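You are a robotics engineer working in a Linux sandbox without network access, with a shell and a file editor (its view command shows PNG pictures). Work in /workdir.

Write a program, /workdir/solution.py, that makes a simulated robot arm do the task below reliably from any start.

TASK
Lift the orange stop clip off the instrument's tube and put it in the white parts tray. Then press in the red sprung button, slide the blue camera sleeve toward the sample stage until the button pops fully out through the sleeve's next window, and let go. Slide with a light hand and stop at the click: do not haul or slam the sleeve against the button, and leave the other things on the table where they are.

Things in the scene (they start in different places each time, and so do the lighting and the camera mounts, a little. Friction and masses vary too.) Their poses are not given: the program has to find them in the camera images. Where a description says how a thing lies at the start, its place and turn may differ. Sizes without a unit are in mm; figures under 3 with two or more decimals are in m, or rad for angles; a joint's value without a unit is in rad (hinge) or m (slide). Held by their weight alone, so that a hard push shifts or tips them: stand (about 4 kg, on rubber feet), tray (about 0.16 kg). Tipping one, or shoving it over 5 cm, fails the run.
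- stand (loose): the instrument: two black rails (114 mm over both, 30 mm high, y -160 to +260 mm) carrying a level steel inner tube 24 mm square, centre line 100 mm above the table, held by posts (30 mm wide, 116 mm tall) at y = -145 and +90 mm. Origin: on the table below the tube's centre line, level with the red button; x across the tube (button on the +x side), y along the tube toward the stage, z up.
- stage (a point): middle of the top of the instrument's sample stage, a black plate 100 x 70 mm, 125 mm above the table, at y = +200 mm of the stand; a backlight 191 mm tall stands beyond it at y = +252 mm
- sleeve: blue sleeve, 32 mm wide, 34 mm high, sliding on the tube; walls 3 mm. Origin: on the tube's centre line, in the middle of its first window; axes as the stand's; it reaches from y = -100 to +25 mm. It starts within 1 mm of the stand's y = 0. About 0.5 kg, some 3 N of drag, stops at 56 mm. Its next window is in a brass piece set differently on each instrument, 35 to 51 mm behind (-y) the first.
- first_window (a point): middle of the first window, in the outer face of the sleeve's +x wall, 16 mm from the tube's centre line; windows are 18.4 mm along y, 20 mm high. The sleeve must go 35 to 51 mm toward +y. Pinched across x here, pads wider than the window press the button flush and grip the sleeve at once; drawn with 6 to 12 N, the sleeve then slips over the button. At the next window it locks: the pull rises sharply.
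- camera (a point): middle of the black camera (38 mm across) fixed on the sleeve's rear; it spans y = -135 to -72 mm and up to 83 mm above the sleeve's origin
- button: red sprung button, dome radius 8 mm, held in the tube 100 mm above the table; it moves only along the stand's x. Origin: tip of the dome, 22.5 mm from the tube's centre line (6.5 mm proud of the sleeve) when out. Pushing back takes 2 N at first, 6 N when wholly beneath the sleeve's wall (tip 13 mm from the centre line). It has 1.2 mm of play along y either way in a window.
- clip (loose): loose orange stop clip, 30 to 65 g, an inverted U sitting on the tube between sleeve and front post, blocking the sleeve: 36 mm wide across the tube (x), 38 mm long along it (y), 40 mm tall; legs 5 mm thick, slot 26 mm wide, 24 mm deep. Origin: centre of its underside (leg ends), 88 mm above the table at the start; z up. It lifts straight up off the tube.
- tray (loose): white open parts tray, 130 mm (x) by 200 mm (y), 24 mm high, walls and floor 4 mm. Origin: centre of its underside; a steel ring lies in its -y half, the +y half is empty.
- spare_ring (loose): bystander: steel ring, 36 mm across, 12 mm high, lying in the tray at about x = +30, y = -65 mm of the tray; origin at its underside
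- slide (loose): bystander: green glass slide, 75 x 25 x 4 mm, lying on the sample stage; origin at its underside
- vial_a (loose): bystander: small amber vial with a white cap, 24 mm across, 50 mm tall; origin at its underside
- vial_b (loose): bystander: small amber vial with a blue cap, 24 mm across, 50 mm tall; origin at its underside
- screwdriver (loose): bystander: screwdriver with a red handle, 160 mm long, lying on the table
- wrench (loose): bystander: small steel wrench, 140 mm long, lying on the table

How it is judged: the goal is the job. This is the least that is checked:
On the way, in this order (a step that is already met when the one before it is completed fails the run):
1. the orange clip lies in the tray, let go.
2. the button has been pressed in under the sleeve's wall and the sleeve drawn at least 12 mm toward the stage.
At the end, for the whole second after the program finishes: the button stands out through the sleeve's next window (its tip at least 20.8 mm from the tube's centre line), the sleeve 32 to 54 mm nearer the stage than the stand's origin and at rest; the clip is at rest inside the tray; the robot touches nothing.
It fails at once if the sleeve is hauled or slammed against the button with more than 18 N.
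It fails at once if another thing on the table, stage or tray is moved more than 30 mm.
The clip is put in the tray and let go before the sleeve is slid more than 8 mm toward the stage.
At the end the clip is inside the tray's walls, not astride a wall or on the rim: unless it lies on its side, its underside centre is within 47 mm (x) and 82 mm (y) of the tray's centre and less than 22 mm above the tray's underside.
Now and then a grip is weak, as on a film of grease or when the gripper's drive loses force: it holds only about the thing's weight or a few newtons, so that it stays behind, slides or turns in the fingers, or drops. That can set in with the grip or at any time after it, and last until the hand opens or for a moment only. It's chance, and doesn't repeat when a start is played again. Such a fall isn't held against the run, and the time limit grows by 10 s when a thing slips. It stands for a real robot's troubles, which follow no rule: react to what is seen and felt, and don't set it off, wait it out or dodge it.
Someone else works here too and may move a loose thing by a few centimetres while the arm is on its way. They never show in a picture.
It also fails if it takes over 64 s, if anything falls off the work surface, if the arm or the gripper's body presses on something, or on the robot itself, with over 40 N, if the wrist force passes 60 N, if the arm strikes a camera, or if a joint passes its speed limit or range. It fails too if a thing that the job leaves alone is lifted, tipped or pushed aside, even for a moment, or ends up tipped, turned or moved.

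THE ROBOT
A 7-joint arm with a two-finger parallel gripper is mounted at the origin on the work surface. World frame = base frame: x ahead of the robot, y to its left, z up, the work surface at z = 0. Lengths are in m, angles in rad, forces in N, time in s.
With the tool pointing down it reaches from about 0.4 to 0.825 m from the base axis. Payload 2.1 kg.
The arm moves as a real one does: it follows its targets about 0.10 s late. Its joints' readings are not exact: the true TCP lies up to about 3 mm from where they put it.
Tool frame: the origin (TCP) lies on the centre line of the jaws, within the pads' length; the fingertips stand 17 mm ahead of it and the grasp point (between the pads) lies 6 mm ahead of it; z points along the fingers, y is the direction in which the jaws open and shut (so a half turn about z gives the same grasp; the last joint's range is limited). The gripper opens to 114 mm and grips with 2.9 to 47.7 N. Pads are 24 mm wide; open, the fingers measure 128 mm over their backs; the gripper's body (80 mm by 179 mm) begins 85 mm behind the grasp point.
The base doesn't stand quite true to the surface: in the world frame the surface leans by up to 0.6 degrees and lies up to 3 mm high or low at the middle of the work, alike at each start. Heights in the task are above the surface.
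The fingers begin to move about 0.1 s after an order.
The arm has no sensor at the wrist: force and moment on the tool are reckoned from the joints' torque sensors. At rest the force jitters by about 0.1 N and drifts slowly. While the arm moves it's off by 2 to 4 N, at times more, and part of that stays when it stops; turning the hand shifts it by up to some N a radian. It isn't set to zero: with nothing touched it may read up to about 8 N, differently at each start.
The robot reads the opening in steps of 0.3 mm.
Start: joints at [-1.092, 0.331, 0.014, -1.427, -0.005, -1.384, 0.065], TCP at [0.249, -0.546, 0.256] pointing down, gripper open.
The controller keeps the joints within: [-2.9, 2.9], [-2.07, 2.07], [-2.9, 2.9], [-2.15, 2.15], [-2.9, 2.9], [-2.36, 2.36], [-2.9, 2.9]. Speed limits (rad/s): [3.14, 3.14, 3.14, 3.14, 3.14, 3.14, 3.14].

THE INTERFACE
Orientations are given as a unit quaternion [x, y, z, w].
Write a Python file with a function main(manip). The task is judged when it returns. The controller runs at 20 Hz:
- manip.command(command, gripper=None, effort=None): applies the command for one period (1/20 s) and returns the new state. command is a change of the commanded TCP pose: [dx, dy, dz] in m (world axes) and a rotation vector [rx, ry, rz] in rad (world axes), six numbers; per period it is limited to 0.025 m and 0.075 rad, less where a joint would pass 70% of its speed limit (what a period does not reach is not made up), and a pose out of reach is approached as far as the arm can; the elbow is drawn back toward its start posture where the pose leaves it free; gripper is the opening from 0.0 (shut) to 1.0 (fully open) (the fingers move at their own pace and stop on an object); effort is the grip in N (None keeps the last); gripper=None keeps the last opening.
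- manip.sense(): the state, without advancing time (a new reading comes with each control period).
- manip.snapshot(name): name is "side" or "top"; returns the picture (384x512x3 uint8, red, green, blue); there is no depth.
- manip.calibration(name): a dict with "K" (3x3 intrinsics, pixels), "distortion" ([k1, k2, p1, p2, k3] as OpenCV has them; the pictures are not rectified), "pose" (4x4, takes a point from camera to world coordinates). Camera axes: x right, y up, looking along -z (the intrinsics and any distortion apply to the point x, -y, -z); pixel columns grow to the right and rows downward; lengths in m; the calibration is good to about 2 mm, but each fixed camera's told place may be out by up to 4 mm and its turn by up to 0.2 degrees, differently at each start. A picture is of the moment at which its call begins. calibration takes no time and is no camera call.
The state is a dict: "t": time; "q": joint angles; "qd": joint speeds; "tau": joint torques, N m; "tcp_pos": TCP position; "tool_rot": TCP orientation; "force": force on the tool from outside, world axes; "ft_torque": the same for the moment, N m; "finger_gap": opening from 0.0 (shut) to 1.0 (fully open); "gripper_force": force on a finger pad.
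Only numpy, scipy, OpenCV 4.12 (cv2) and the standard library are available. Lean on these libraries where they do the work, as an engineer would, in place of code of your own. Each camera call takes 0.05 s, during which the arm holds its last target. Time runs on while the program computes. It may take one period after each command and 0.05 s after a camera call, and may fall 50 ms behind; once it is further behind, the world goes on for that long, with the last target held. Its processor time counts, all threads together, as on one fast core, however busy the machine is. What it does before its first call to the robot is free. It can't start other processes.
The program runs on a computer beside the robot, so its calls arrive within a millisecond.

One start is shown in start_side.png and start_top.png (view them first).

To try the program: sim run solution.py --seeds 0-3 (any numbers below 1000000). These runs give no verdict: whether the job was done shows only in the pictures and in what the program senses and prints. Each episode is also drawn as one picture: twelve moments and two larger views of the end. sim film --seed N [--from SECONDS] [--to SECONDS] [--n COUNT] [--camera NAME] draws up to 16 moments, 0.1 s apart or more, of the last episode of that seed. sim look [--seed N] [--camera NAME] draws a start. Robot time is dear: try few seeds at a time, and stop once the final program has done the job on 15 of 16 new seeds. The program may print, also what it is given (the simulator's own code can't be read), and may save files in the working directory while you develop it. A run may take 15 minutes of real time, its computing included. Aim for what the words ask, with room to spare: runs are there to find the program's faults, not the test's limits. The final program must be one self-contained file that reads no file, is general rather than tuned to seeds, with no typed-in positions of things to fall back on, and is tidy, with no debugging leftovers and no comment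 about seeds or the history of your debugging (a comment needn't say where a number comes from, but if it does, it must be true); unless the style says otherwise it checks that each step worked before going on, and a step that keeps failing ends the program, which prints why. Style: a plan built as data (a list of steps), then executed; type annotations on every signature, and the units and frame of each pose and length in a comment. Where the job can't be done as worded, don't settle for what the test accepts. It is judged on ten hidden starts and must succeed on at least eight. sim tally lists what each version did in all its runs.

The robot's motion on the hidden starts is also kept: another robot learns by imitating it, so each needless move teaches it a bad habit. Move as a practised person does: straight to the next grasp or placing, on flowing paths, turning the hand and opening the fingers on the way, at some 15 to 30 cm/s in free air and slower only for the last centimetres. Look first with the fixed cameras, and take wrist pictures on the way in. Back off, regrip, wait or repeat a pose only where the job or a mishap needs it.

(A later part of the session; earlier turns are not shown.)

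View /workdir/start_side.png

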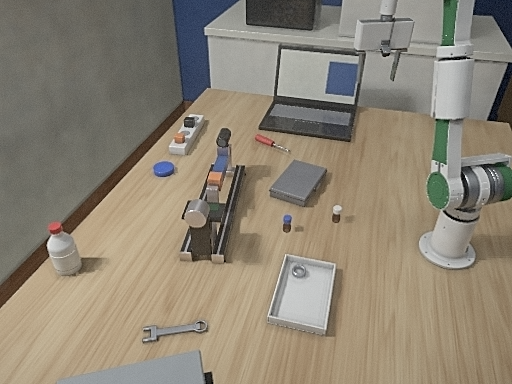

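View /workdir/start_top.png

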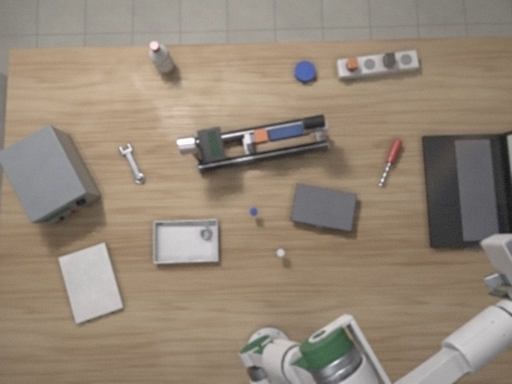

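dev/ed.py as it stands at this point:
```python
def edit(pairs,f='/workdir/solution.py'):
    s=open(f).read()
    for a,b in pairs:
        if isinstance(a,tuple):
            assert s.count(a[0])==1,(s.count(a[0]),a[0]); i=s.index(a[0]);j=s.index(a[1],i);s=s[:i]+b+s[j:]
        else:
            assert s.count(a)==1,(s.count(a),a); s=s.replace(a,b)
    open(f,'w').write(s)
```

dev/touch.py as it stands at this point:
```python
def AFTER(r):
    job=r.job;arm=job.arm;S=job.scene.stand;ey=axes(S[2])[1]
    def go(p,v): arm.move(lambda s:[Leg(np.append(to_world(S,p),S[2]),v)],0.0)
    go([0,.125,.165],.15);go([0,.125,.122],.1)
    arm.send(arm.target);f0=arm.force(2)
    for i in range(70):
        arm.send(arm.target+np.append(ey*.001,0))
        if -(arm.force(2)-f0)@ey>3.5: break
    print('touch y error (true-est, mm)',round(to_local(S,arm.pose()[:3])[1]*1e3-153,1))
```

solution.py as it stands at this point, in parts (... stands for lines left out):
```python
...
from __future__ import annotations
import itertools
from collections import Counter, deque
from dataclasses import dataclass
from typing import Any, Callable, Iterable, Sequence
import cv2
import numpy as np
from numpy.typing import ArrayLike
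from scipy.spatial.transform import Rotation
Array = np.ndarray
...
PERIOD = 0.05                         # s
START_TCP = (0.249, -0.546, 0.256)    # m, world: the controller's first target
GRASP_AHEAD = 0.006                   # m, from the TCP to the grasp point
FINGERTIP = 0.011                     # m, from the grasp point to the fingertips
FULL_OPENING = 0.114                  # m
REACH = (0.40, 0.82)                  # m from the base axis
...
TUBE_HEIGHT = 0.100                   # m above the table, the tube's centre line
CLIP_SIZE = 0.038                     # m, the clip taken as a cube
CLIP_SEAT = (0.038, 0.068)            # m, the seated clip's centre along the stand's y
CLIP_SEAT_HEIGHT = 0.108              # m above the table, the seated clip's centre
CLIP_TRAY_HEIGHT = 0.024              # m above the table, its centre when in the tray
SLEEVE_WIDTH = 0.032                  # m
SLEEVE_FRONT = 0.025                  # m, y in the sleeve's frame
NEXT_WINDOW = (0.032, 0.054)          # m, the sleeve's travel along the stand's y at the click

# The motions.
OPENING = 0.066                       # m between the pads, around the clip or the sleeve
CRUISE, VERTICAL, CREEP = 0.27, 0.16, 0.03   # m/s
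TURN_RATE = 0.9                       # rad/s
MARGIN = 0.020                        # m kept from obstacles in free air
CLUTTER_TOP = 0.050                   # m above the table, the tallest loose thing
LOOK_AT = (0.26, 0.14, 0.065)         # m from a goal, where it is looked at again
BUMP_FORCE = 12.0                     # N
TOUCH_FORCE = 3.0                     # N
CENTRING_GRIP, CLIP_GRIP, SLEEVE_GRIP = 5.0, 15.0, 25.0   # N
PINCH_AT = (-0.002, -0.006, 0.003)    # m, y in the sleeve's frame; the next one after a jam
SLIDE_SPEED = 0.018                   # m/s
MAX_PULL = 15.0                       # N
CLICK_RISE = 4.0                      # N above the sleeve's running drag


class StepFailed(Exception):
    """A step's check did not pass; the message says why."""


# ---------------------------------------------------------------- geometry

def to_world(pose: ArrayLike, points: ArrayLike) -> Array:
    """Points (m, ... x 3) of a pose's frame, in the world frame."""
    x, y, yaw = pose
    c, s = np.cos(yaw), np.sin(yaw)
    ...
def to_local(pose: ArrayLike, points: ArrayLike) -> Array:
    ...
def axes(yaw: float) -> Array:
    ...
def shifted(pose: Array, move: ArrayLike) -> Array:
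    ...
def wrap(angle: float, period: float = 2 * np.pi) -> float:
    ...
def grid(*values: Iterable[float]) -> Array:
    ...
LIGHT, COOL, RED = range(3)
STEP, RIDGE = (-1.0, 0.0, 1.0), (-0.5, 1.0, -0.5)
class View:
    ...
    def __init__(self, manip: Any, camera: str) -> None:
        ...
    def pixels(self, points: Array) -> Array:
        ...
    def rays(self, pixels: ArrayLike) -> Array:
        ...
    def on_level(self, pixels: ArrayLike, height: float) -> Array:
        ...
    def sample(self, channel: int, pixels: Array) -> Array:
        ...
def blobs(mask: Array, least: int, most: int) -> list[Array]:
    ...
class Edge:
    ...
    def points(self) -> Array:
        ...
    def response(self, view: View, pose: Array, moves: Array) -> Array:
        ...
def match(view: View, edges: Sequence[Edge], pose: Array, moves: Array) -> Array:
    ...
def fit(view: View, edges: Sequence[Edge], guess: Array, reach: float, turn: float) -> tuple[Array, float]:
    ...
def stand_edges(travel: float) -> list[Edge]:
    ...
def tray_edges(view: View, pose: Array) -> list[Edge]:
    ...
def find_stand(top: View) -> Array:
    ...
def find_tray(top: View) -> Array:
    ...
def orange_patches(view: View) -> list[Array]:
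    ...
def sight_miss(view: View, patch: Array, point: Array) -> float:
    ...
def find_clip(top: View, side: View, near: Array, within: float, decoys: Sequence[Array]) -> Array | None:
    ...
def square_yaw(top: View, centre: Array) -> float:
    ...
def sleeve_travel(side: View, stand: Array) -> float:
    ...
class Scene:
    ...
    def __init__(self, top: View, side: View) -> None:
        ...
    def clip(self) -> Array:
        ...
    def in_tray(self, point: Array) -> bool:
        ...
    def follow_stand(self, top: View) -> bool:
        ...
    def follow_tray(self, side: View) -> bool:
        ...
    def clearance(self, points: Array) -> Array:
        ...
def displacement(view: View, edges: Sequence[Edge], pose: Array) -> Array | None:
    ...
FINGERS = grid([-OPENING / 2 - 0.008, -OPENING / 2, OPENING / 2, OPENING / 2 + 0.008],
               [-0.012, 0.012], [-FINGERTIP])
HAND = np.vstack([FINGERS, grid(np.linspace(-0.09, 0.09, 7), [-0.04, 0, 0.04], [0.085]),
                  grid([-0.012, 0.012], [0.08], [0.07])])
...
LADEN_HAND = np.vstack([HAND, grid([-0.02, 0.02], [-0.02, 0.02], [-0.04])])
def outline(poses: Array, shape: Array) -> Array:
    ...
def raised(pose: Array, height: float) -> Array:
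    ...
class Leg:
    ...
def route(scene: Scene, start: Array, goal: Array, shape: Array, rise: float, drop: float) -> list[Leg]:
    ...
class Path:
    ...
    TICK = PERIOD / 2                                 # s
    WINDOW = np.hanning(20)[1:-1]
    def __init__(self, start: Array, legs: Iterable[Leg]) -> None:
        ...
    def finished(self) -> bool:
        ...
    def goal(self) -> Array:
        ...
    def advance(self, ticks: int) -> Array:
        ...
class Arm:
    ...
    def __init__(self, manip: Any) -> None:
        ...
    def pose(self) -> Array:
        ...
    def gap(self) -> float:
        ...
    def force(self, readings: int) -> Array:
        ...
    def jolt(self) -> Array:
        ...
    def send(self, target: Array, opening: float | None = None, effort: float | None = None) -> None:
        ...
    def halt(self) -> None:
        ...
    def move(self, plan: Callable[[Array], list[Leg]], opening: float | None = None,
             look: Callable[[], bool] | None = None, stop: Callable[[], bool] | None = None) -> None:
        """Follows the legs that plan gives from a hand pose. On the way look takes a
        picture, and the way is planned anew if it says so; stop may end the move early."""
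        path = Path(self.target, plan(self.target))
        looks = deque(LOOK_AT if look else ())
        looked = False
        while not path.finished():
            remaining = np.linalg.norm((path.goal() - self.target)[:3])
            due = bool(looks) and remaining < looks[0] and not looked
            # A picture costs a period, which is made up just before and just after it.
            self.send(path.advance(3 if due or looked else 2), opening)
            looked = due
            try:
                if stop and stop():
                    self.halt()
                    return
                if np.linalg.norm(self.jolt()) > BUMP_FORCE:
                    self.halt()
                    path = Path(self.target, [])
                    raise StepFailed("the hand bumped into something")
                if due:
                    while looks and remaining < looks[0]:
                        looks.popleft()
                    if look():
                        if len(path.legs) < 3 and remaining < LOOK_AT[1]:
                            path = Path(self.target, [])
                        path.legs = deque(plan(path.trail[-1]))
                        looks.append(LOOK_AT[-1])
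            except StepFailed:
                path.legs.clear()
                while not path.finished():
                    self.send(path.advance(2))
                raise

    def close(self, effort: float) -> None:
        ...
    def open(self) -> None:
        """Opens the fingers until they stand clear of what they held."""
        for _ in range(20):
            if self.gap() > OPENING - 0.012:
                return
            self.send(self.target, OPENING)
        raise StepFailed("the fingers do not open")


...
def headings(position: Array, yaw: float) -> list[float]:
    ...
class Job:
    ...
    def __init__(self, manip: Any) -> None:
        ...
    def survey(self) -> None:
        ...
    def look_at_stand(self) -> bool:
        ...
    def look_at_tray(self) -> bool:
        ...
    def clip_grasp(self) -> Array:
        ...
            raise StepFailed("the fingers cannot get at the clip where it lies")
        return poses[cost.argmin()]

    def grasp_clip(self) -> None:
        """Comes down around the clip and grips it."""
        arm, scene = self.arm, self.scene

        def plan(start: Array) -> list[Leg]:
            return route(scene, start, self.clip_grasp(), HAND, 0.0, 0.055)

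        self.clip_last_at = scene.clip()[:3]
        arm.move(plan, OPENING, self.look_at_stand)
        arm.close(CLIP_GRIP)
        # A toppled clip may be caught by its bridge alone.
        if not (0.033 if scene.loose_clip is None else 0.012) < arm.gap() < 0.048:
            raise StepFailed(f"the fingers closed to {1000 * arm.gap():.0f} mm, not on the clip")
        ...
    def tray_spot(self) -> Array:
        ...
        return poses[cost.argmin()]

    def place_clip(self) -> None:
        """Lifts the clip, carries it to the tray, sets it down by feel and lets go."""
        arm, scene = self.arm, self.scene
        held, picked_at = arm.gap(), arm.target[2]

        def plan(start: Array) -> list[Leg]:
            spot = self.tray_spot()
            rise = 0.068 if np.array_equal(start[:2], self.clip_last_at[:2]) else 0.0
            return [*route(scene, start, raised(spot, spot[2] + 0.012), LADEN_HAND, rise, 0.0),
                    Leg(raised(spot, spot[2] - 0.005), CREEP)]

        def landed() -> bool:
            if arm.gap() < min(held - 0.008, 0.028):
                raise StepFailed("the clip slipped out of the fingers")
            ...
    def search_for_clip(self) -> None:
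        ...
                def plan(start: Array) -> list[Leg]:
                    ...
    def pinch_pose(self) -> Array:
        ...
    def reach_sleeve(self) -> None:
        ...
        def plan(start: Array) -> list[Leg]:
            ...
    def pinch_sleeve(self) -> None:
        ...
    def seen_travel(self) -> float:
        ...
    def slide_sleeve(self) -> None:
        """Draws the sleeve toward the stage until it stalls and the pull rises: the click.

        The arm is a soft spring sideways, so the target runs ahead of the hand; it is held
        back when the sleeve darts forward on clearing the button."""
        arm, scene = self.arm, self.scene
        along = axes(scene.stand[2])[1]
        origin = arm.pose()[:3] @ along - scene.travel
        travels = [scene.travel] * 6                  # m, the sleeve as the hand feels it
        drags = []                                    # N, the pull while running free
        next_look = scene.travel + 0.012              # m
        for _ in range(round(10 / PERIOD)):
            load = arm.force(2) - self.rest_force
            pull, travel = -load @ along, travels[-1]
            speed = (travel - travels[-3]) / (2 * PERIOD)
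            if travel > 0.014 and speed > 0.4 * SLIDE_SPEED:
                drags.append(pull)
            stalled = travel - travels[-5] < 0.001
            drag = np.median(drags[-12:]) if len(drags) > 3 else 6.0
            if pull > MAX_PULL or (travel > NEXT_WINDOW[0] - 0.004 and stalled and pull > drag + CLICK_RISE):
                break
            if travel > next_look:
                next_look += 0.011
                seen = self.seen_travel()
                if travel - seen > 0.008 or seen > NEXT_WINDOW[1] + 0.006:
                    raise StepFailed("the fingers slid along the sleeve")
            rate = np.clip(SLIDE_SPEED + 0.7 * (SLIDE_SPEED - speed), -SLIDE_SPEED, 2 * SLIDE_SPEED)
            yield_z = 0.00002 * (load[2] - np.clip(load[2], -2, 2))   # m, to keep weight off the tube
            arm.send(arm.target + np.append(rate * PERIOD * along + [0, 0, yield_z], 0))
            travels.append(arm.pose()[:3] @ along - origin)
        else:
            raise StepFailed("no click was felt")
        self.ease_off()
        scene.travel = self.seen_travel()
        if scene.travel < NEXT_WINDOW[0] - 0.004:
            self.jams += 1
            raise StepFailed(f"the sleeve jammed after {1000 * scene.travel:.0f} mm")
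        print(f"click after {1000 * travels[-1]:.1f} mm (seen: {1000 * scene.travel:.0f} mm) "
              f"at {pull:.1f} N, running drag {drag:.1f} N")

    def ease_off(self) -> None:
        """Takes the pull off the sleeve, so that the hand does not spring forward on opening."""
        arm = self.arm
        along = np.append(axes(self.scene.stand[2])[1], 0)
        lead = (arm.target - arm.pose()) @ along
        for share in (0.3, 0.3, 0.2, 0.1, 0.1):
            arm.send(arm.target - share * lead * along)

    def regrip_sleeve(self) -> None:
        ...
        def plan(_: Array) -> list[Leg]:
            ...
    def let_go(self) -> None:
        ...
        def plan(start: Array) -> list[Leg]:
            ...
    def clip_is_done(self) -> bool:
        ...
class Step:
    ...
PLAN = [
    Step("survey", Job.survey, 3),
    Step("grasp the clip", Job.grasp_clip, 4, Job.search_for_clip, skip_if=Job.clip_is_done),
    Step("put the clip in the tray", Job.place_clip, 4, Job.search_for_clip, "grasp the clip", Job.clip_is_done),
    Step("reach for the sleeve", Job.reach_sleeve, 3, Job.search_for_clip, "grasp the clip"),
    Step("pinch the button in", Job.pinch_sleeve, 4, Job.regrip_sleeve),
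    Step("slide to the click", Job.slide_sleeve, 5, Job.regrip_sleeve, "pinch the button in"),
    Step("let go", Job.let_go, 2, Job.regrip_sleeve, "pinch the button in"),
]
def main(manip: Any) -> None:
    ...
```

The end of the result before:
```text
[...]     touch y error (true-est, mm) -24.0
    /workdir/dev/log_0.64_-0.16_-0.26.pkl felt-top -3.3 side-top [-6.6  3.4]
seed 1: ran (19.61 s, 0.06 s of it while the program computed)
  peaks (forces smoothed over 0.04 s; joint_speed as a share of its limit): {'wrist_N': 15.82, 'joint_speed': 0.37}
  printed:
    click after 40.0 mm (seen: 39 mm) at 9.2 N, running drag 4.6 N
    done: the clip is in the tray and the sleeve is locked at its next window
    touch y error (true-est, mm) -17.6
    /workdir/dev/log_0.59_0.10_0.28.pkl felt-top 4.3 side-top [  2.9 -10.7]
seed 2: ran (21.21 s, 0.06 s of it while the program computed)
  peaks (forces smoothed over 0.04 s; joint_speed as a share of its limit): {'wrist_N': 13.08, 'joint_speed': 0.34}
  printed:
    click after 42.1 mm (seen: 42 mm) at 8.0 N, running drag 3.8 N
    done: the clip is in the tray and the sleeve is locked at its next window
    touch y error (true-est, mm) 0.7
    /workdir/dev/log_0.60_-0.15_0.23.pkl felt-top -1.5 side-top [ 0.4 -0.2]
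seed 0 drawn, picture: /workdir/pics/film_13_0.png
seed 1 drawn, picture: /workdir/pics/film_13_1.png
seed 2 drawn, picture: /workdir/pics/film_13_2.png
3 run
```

```bash
cd /workdir; cat > dev/plot.py <<'E'
import pickle,sys,numpy as np,cv2
def panel(t,ys,lo,hi,step,title,tags,pics,W=1700,H=170):
    im=np.full((H,W,3),255,np.uint8);X=lambda t_:(np.asarray(t_)/t[-1]*(W-40)+35).astype(int);Y=lambda y:((hi-np.asarray(y))/(hi-lo)*(H-10)+5).astype(int)
    for v in np.arange(lo,hi+1e-9,step): cv2.line(im,(35,int(Y(v))),(W,int(Y(v))),(225,)*3);cv2.putText(im,f'{v:g}',(0,int(Y(v))+4),0,.35,(0,0,0))
    for s in range(int(t[-1])+1): cv2.putText(im,str(s),(int(X(s)),H-2),0,.35,(0,0,0))
    for i in range(len(t)):
        if i==0 or tags[i]!=tags[i-1]: cv2.line(im,(int(X(t[i])),0),(int(X(t[i])),H),(150,)*3);cv2.putText(im,tags[i][:9],(int(X(t[i])),22),0,.35,(0,0,0))
    for p in pics: cv2.circle(im,(int(X(p[2])),H-14),2,(255,0,255),-1)
    for y,c in zip(ys,[(0,0,220),(0,150,0),(220,0,0),(0,0,0)]): cv2.polylines(im,[np.c_[X(t),Y(y)].astype(np.int32)],False,c,1,cv2.LINE_AA)
    cv2.putText(im,title,(40,10),0,.4,(0,0,0));return im
out=[]
for f in sys.argv[1:]:
    d=pickle.load(open(f,'rb'));S=d['S'];c,s=np.cos(S[2]),np.sin(S[2]);M=np.array([[c,s,0],[-s,c,0],[0,0,1]]);o=np.r_[S[:2],0];L=d['log']
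    t=np.array([l['t'] for l in L]);tags=[l['tag'] for l in L];P=np.array([M@(l['tcp_pos']-o) for l in L])*1e3;C=np.array([M@(l['cmd']-o) for l in L])*1e3;F=np.array([M@l['force'] for l in L]);F-=F[:3].mean(0)
    v=np.r_[0,np.linalg.norm(np.diff(P,axis=0),axis=1)/np.diff(t)]
    out+=[panel(t,[v,P[:,2],[l['finger_gap']*114 for l in L]],0,350,50,f+' speed,z,gap',tags,d['pics']),panel(t,[*F.T],-15,15,5,'force xyz',tags,[]),panel(t,[P[:,0],P[:,1],C[:,1],[l['gripper_force'] for l in L]],-20,80,10,'x,y,cmd y,grip',tags,[])]
cv2.imwrite('dev/o.png',np.vstack(out))
E
python3 dev/plot.py dev/log_*
```

View /workdir/dev/o.png

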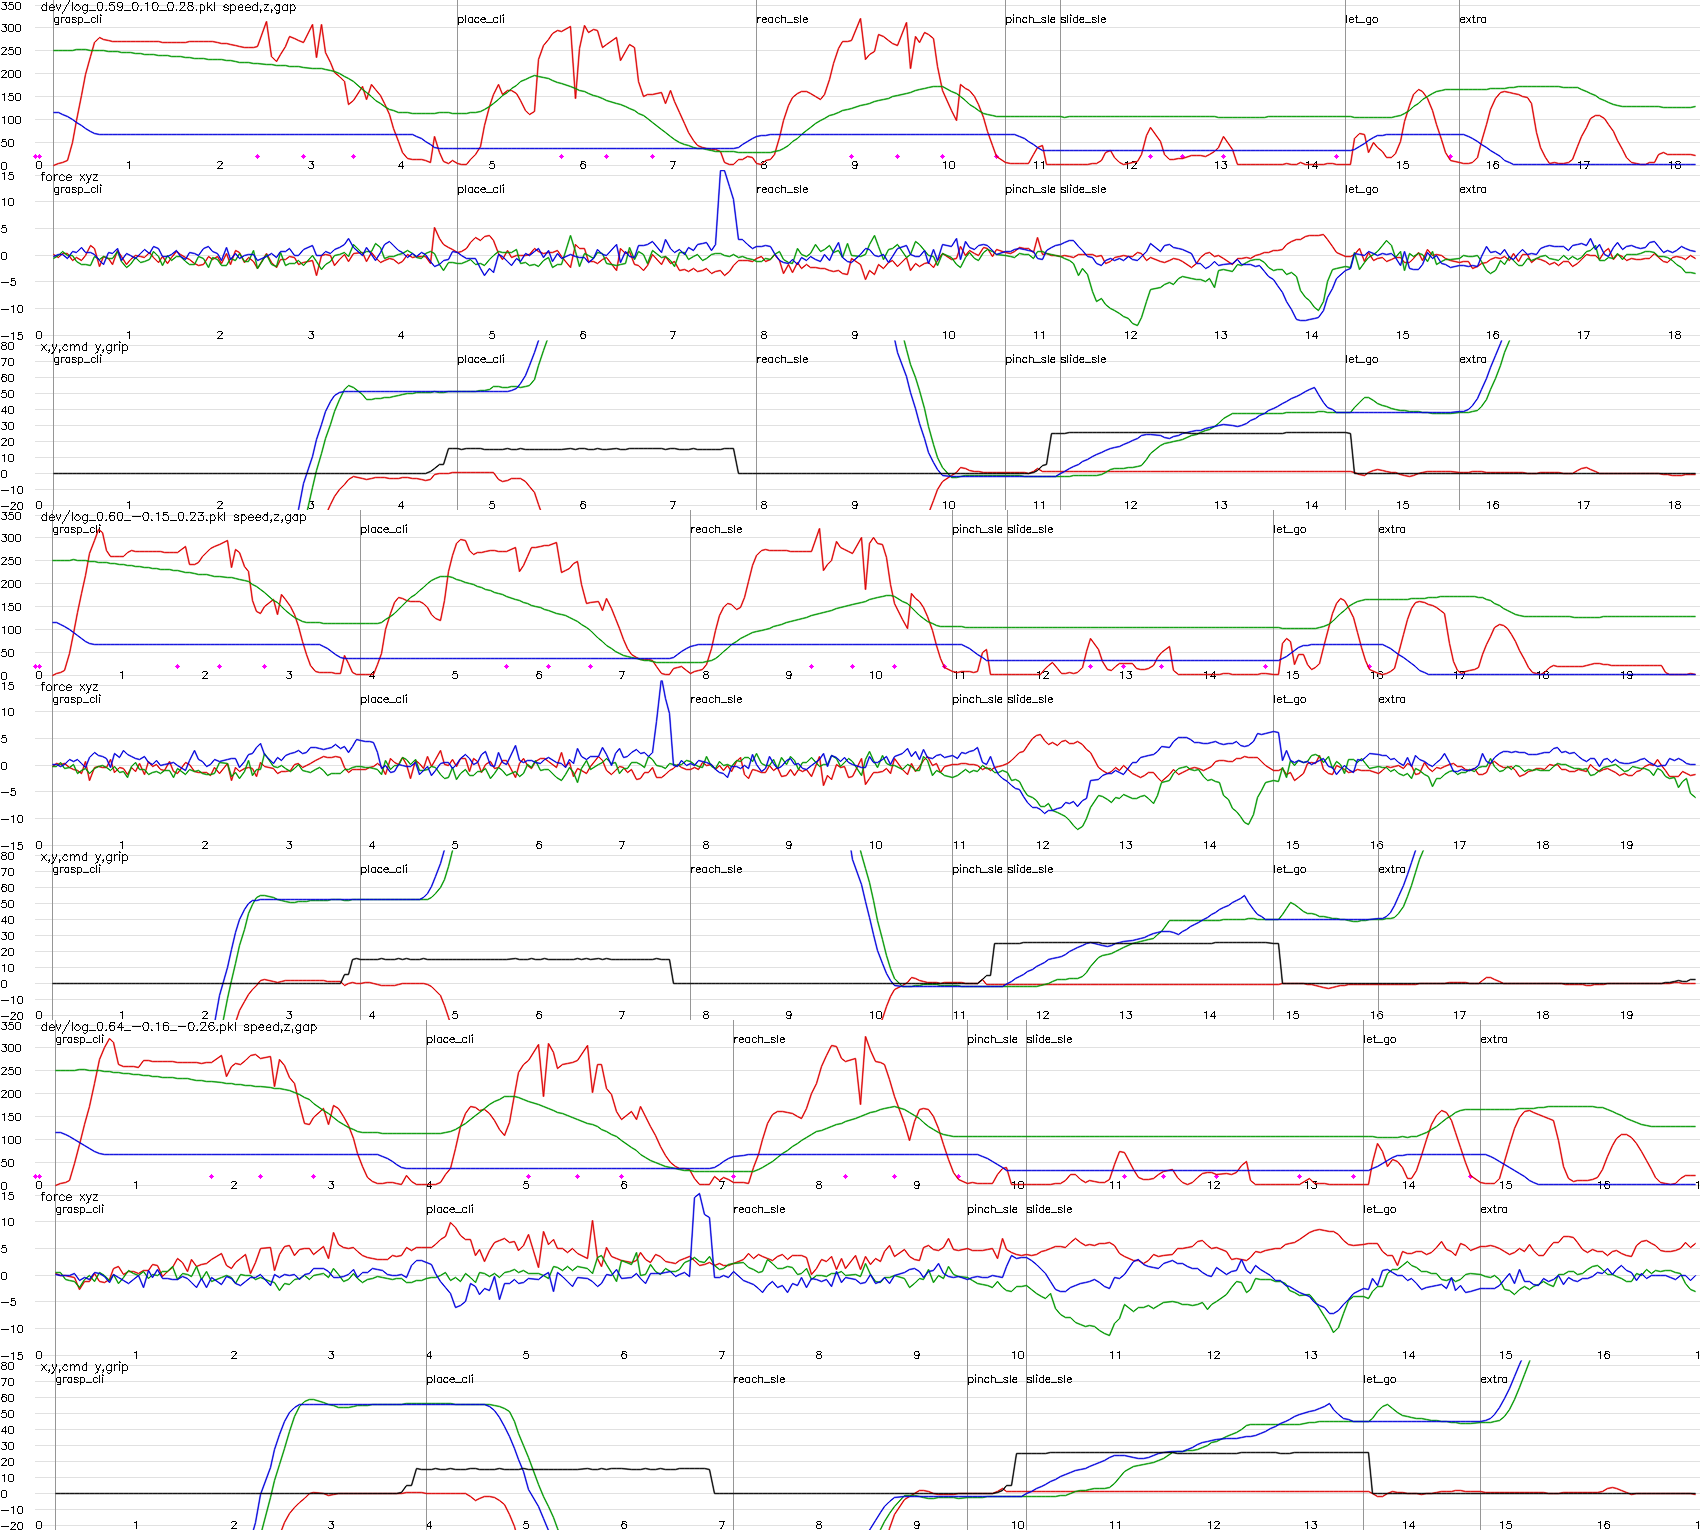

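```bash
cd /workdir; python3 - <<'E'
import pickle,glob,numpy as np
np.set_printoptions(precision=1,suppress=True)
for f in glob.glob('dev/log_*'):
    d=pickle.load(open(f,'rb'));L=[l for l in d['log'] if l['tag']=='place_clip']
    print(f,L[0]['tcp_pos'][2]*1e3-6)
    for l in L[-18:]: print(round(l['t'],2),round(l['cmd'][2]*1e3-6,1),round(l['tcp_pos'][2]*1e3-6,1),l['force'],round(l['finger_gap']*114,1))
d=pickle.load(open('dev/log_0.59_0.10_0.28.pkl','rb'));L=d['log']
for a,b in zip(L,L[1:]):
    if 5.5<b['t']<6.5: print(round(b['t'],3),round(np.linalg.norm(b['cmd']-a['cmd'])*1e3,1),round(np.linalg.norm(b['tcp_pos']-a['tcp_pos'])*1e3,1))
E
```

View /workdir/pics/film_13_1.png

```text
dev/log_0.64_-0.16_-0.26.pkl 107.33768480848879
6.26 39.9 53.8 [ 4.   0.3 -4.7] 36.2
6.31 36.0 47.5 [ 3.8  2.1 -2.8] 36.2
6.36 33.3 42.2 [ 5.1  0.6 -2.9] 36.2
6.41 31.4 38.0 [ 4.6  0.1 -2.9] 36.2
6.46 29.8 34.8 [ 3.9  1.4 -2.7] 36.2
6.51 28.3 32.4 [ 3.5  0.9 -2.5] 36.2
6.56 26.8 30.4 [ 3.5  0.9 -3.4] 36.2
6.61 25.3 28.5 [ 4.   1.3 -3.1] 36.2
6.66 23.8 26.8 [ 4.7  2.5 -2.7] 36.2
6.71 22.4 25.1 [ 5.1  2.8 -3.4] 36.2
6.76 21.2 24.4 [ 4.6  3.4 11.4] 36.2
6.81 24.4 24.3 [ 3.4  2.8 12. ] 36.2
6.86 24.4 24.4 [3.5 2.7 8.2] 36.2
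6.91 24.4 24.4 [4.1 3.7 7.7] 36.2
6.96 24.4 23.5 [ 3.3  2.1 -3.7] 39.1
7.01 24.4 23.7 [ 3.5  1.4 -3.6] 44.5
7.06 24.4 23.8 [ 3.2  1.7 -3.3] 50.8
7.11 24.4 23.7 [ 3.3  2.3 -3.7] 57.4
dev/log_0.59_0.10_0.28.pkl 107.42006227985392
7.06 37.4 49.5 [-1.5 -4.9 -0.7] 36.2
7.11 34.2 43.7 [-3.6 -2.6 -0.2] 36.2
7.16 32.0 39.2 [-3.5 -2.6 -1.1] 36.2
7.21 30.4 35.7 [-3.6 -3.9  0.3] 36.2
7.26 28.9 33.1 [-3.1 -3.3 -0.4] 36.2
7.31 27.4 31.0 [-3.7 -2.9  0.8] 36.2
7.36 25.9 29.2 [-3.4 -4.   1. ] 36.2
7.41 24.4 27.4 [-3.1 -3.6  1.1] 36.2
7.46 22.9 25.7 [-4.2 -3.  -0.3] 36.2
7.51 21.6 24.1 [-3.7 -2.8  0.7] 36.2
7.56 20.5 22.6 [-3.7 -2.7 14.6] 36.2
7.61 22.6 22.6 [-4.4 -3.3 14.8] 36.2
7.66 22.6 22.6 [-3.6 -3.4 11.7] 36.2
7.71 22.6 22.6 [-2.6 -2.8  9.1] 36.2
7.76 22.6 22.0 [-1.7 -3.3  1.8] 39.1
7.81 22.6 21.8 [-1.6 -3.   1.7] 44.5
7.86 22.6 21.5 [-1.6 -3.3  0.9] 50.8
7.91 22.6 21.3 [-1.7 -3.5  0.1] 57.4
dev/log_0.60_-0.15_0.23.pkl 107.22955133233981
6.96 35.5 45.7 [-1.4 -0.8 -1.8] 36.2
7.01 32.9 40.7 [-0.9 -2.9 -0.9] 36.2
7.06 31.1 36.8 [-0.9 -2.  -2.6] 36.2
7.11 29.5 33.9 [-1.9 -1.9 -2.5] 36.2
7.16 28.0 31.7 [-1.1 -0.8 -1.6] 36.2
7.21 26.5 29.8 [-3.  -0.6 -1. ] 36.2
7.26 25.0 28.1 [-2.9 -0.9 -1.8] 36.2
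7.31 23.6 26.4 [-1.8 -1.7 -1.7] 36.2
7.36 22.2 24.8 [-1.4  0.5 -2.3] 36.2
7.41 21.0 23.2 [-0.7 -0.3 -1.6] 36.2
7.46 20.1 22.2 [-2.7 -1.1  4.2] 36.2
7.51 22.2 22.1 [-2.7 -1.3 12.6] 36.2
7.56 22.2 22.2 [-2.2 -1.7  8.5] 36.2
7.61 22.2 22.2 [-1.4 -0.9  5.7] 36.2
7.66 22.2 21.6 [-1.  -1.3 -4. ] 39.1
7.71 22.2 21.3 [-0.3 -1.4 -4.2] 44.5
7.76 22.2 21.0 [-0.8 -1.2 -3.2] 50.8
7.81 22.2 20.7 [-1.1 -0.5 -4. ] 57.4
5.508 11.9 5.9
5.558 13.1 11.5
5.608 13.5 13.1
5.658 13.5 13.8
5.708 13.5 14.4
5.758 13.5 14.7
5.808 20.3 14.6
5.908 20.2 30.2
5.958 13.5 7.3
6.008 13.5 12.8
6.058 13.5 15.3
6.108 13.5 14.5
6.158 13.5 14.9
6.208 13.5 14.7
6.258 13.5 12.9
6.308 20.2 13.1
6.408 20.0 27.8
6.458 12.6 11.4
```

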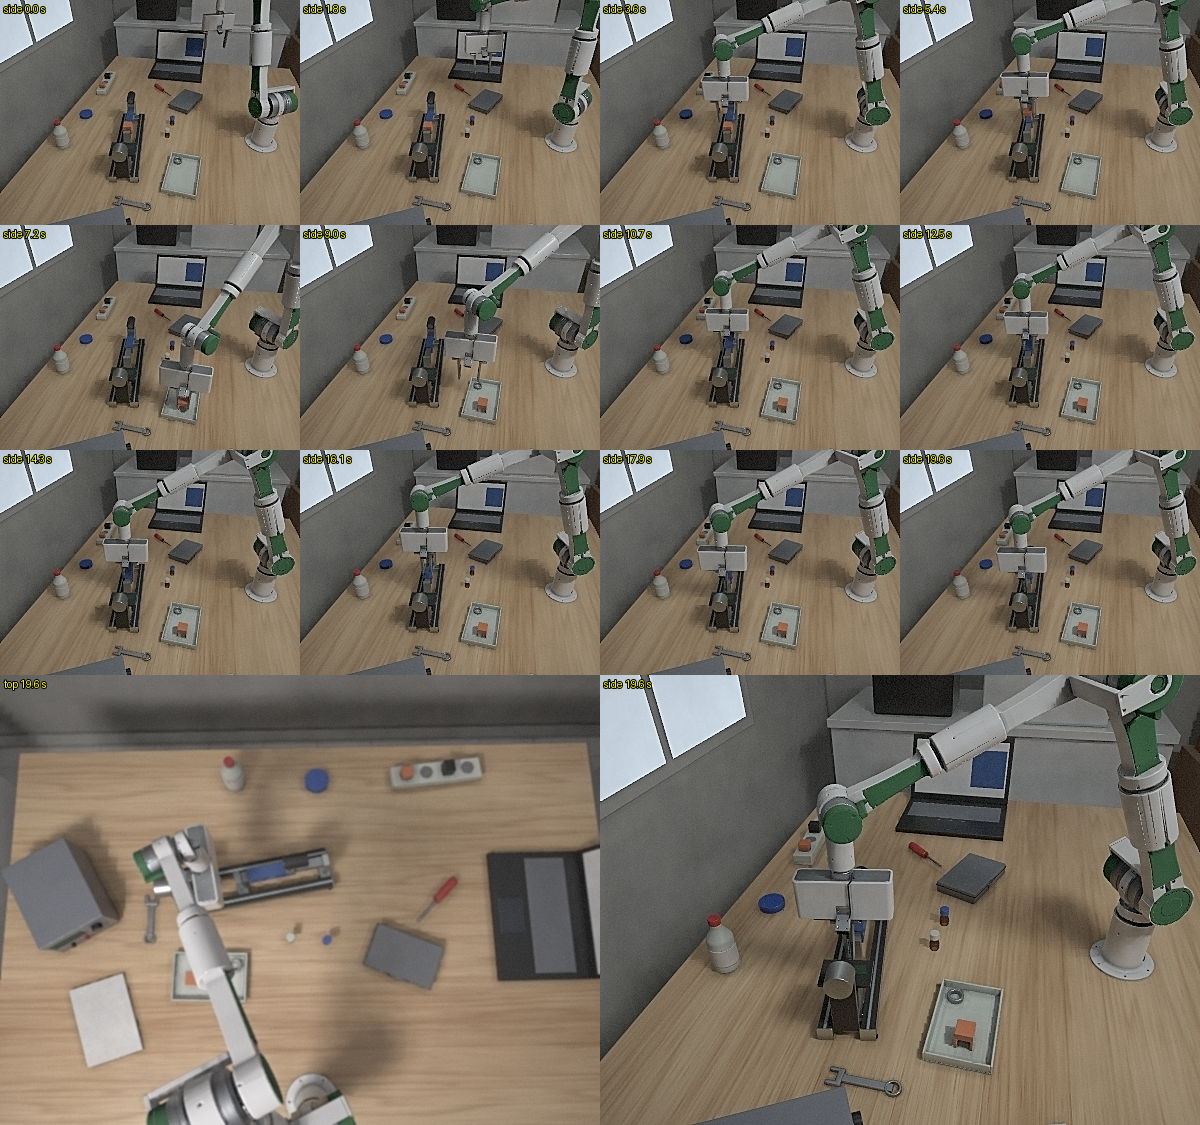

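```bash
cd /workdir; cat > dev/e2.py <<'E'
from ed import edit
edit([
("0.27, 0.16, 0.03 ","0.27, 0.16, 0.02 "),
("LOOK_AT = (0.26, 0.14, 0.065)  ","LOOK_AT = (0.17, 0.065)        "),
("remaining < LOOK_AT[1]:","remaining < 0.12:"),
("raised(spot, spot[2] + 0.012)","raised(spot, spot[2] + 0.007)"),
("spot[2] - 0.005), CREEP","spot[2] - 0.002), CREEP"),
(("MAX_PULL =","\n\n\nclass StepFailed"),'''FIRM_PULL, MAX_PULL = 10.0, 15.5      # N: the least that is taken for the lock, and the limit
CLICK_RISE = 5.0                      # N above the sleeve's running drag'''),
('''            if pull > MAX_PULL or (travel > NEXT_WINDOW[0] - 0.004 and stalled and pull > drag + CLICK_RISE):
''','''            locked = travel > NEXT_WINDOW[0] - 0.004 and stalled and pull > max(FIRM_PULL, drag + CLICK_RISE)
            if locked or pull > MAX_PULL:
'''),
('''            rate = np.clip(SLIDE_SPEED + 0.7 * (SLIDE_SPEED - speed), -SLIDE_SPEED, 2 * SLIDE_SPEED)
            yield_z = 0.00002''','''            fastest = np.interp(pull, (8.0, 12.0), (2 * SLIDE_SPEED, 0.7 * SLIDE_SPEED))
            rate = np.clip(SLIDE_SPEED + 0.7 * (SLIDE_SPEED - speed), -SLIDE_SPEED, fastest)
            yield_z = 0.00004'''),
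('''        lead = (arm.target - arm.pose()) @ along
        for share in (0.3, 0.3, 0.2, 0.1, 0.1):
            arm.send(arm.target - share * lead * along)
''','''        for _ in range(20):
            lead = (arm.target - arm.pose()) @ along
            if lead < -0.007 or (lead < 0.001 and (self.rest_force - arm.force(1)) @ along[:3] < 1.0):
                return
            arm.send(arm.target - 0.0035 * along)
'''),
('''        def plan(start: Array) -> list[Leg]:
            return [Leg(raised(start, TUBE_HEIGHT + 0.06), VERTICAL)]

''','''        above = np.array([*self.arm.pose()[:2], TUBE_HEIGHT + 0.06, self.arm.target[3]])

        def plan(_: Array) -> list[Leg]:
            return [Leg(above, VERTICAL)]

'''),
])
E
cd dev; python3 e2.py; cd ..; sed -i 's/if -(arm.force(2)-f0)@ey>3.5: break/if (arm.target-arm.pose())[:3]@ey>.009: break/' dev/touch.py; mkdir -p dev/old; mv dev/log_* dev/old; cat solution.py dev/harness.py dev/touch.py > dev/run.py; sim run dev/run.py --seeds 3-10
```

```text
seed 3: ran (22.31 s, 0.06 s of it while the program computed)
  peaks (forces smoothed over 0.04 s; joint_speed as a share of its limit): {'wrist_N': 10.47, 'joint_speed': 0.26}
  printed:
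    click after 45.9 mm (seen: 48 mm) at 10.1 N, running drag 3.4 N
    done: the clip is in the tray and the sleeve is locked at its next window
    touch y error (true-est, mm) 3.4
    /workdir/dev/log_0.60_0.00_-0.23.pkl felt-top -0.5 side-top [-0.2 -8.3]
seed 4: ran (20.61 s, 0.06 s of it while the program computed)
  peaks (forces smoothed over 0.04 s; joint_speed as a share of its limit): {'wrist_N': 11.89, 'joint_speed': 0.26}
  printed:
    click after 47.6 mm (seen: 49 mm) at 10.1 N, running drag 3.1 N
    done: the clip is in the tray and the sleeve is locked at its next window
    touch y error (true-est, mm) -0.1
    /workdir/dev/log_0.67_-0.08_-0.20.pkl felt-top 2.3 side-top [-0.2 -4.2]
seed 5: ran (20.36 s, 0.06 s of it while the program computed)
  peaks (forces smoothed over 0.04 s; joint_speed as a share of its limit): {'wrist_N': 10.18, 'joint_speed': 0.25}
  printed:
    click after 40.5 mm (seen: 41 mm) at 10.5 N, running drag 4.3 N
    done: the clip is in the tray and the sleeve is locked at its next window
    touch y error (true-est, mm) 1.6
    /workdir/dev/log_0.63_-0.00_0.12.pkl felt-top 1.2 side-top [ 0.4 -0. ]
seed 6: ran (21.92 s, 0.07 s of it while the program computed)
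  peaks (forces smoothed over 0.04 s; joint_speed as a share of its limit): {'wrist_N': 11.51, 'joint_speed': 0.28}
  printed:
    click after 39.5 mm (seen: 41 mm) at 10.4 N, running drag 4.7 N
    done: the clip is in the tray and the sleeve is locked at its next window
    touch y error (true-est, mm) 1.6
    /workdir/dev/log_0.59_-0.10_0.24.pkl felt-top 1.4 side-top [ 1.2 -7. ]
seed 7: ran (21.35 s, 0.05 s of it while the program computed)
  peaks (forces smoothed over 0.04 s; joint_speed as a share of its limit): {'wrist_N': 10.89, 'joint_speed': 0.25}
  printed:
    click after 42.4 mm (seen: 43 mm) at 10.5 N, running drag 3.6 N
    done: the clip is in the tray and the sleeve is locked at its next window
    touch y error (true-est, mm) 3.3
    /workdir/dev/log_0.65_-0.03_0.19.pkl felt-top -0.6 side-top [-0.4 -0.5]
seed 8: ran (23.2 s, 0.2 s of it while the program computed)
  peaks (forces smoothed over 0.04 s; joint_speed as a share of its limit): {'wrist_N': 10.18, 'joint_speed': 0.25}
  printed:
    click after 47.5 mm (seen: 54 mm) at 10.5 N, running drag 3.7 N
    done: the clip is in the tray and the sleeve is locked at its next window
    touch y error (true-est, mm) 4.8
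    /workdir/dev/log_0.67_0.07_-0.32.pkl felt-top 1.3 side-top [-2.2 -5.5]
seed 9: ran (21.51 s, 0.16 s of it while the program computed)
  peaks (forces smoothed over 0.04 s; joint_speed as a share of its limit): {'wrist_N': 10.16, 'joint_speed': 0.23}
  printed:
    click after 38.7 mm (seen: 39 mm) at 11.6 N, running drag 4.3 N
    done: the clip is in the tray and the sleeve is locked at its next window
    touch y error (true-est, mm) 1.4
    /workdir/dev/log_0.63_-0.02_-0.30.pkl felt-top -3.7 side-top [-4.  11.4]
seed 10: ran (22.21 s, 0.06 s of it while the program computed)
  peaks (forces smoothed over 0.04 s; joint_speed as a share of its limit): {'wrist_N': 11.75, 'joint_speed': 0.24}
  printed:
    click after 46.3 mm (seen: 48 mm) at 10.1 N, running drag 3.8 N
    done: the clip is in the tray and the sleeve is locked at its next window
    touch y error (true-est, mm) 0.4
    /workdir/dev/log_0.69_-0.14_0.26.pkl felt-top 0.4 side-top [-3.4  5.4]
seed 3 drawn, picture: /workdir/pics/film_21_3.png
seed 4 drawn, picture: /workdir/pics/film_21_4.png
seed 5 drawn, picture: /workdir/pics/film_21_5.png
seed 6 drawn, picture: /workdir/pics/film_21_6.png
seed 7 drawn, picture: /workdir/pics/film_21_7.png
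seed 8 drawn, picture: /workdir/pics/film_21_8.png
seed 9 drawn, picture: /workdir/pics/film_21_9.png
seed 10 drawn, picture: /workdir/pics/film_21_10.png
8 run
```

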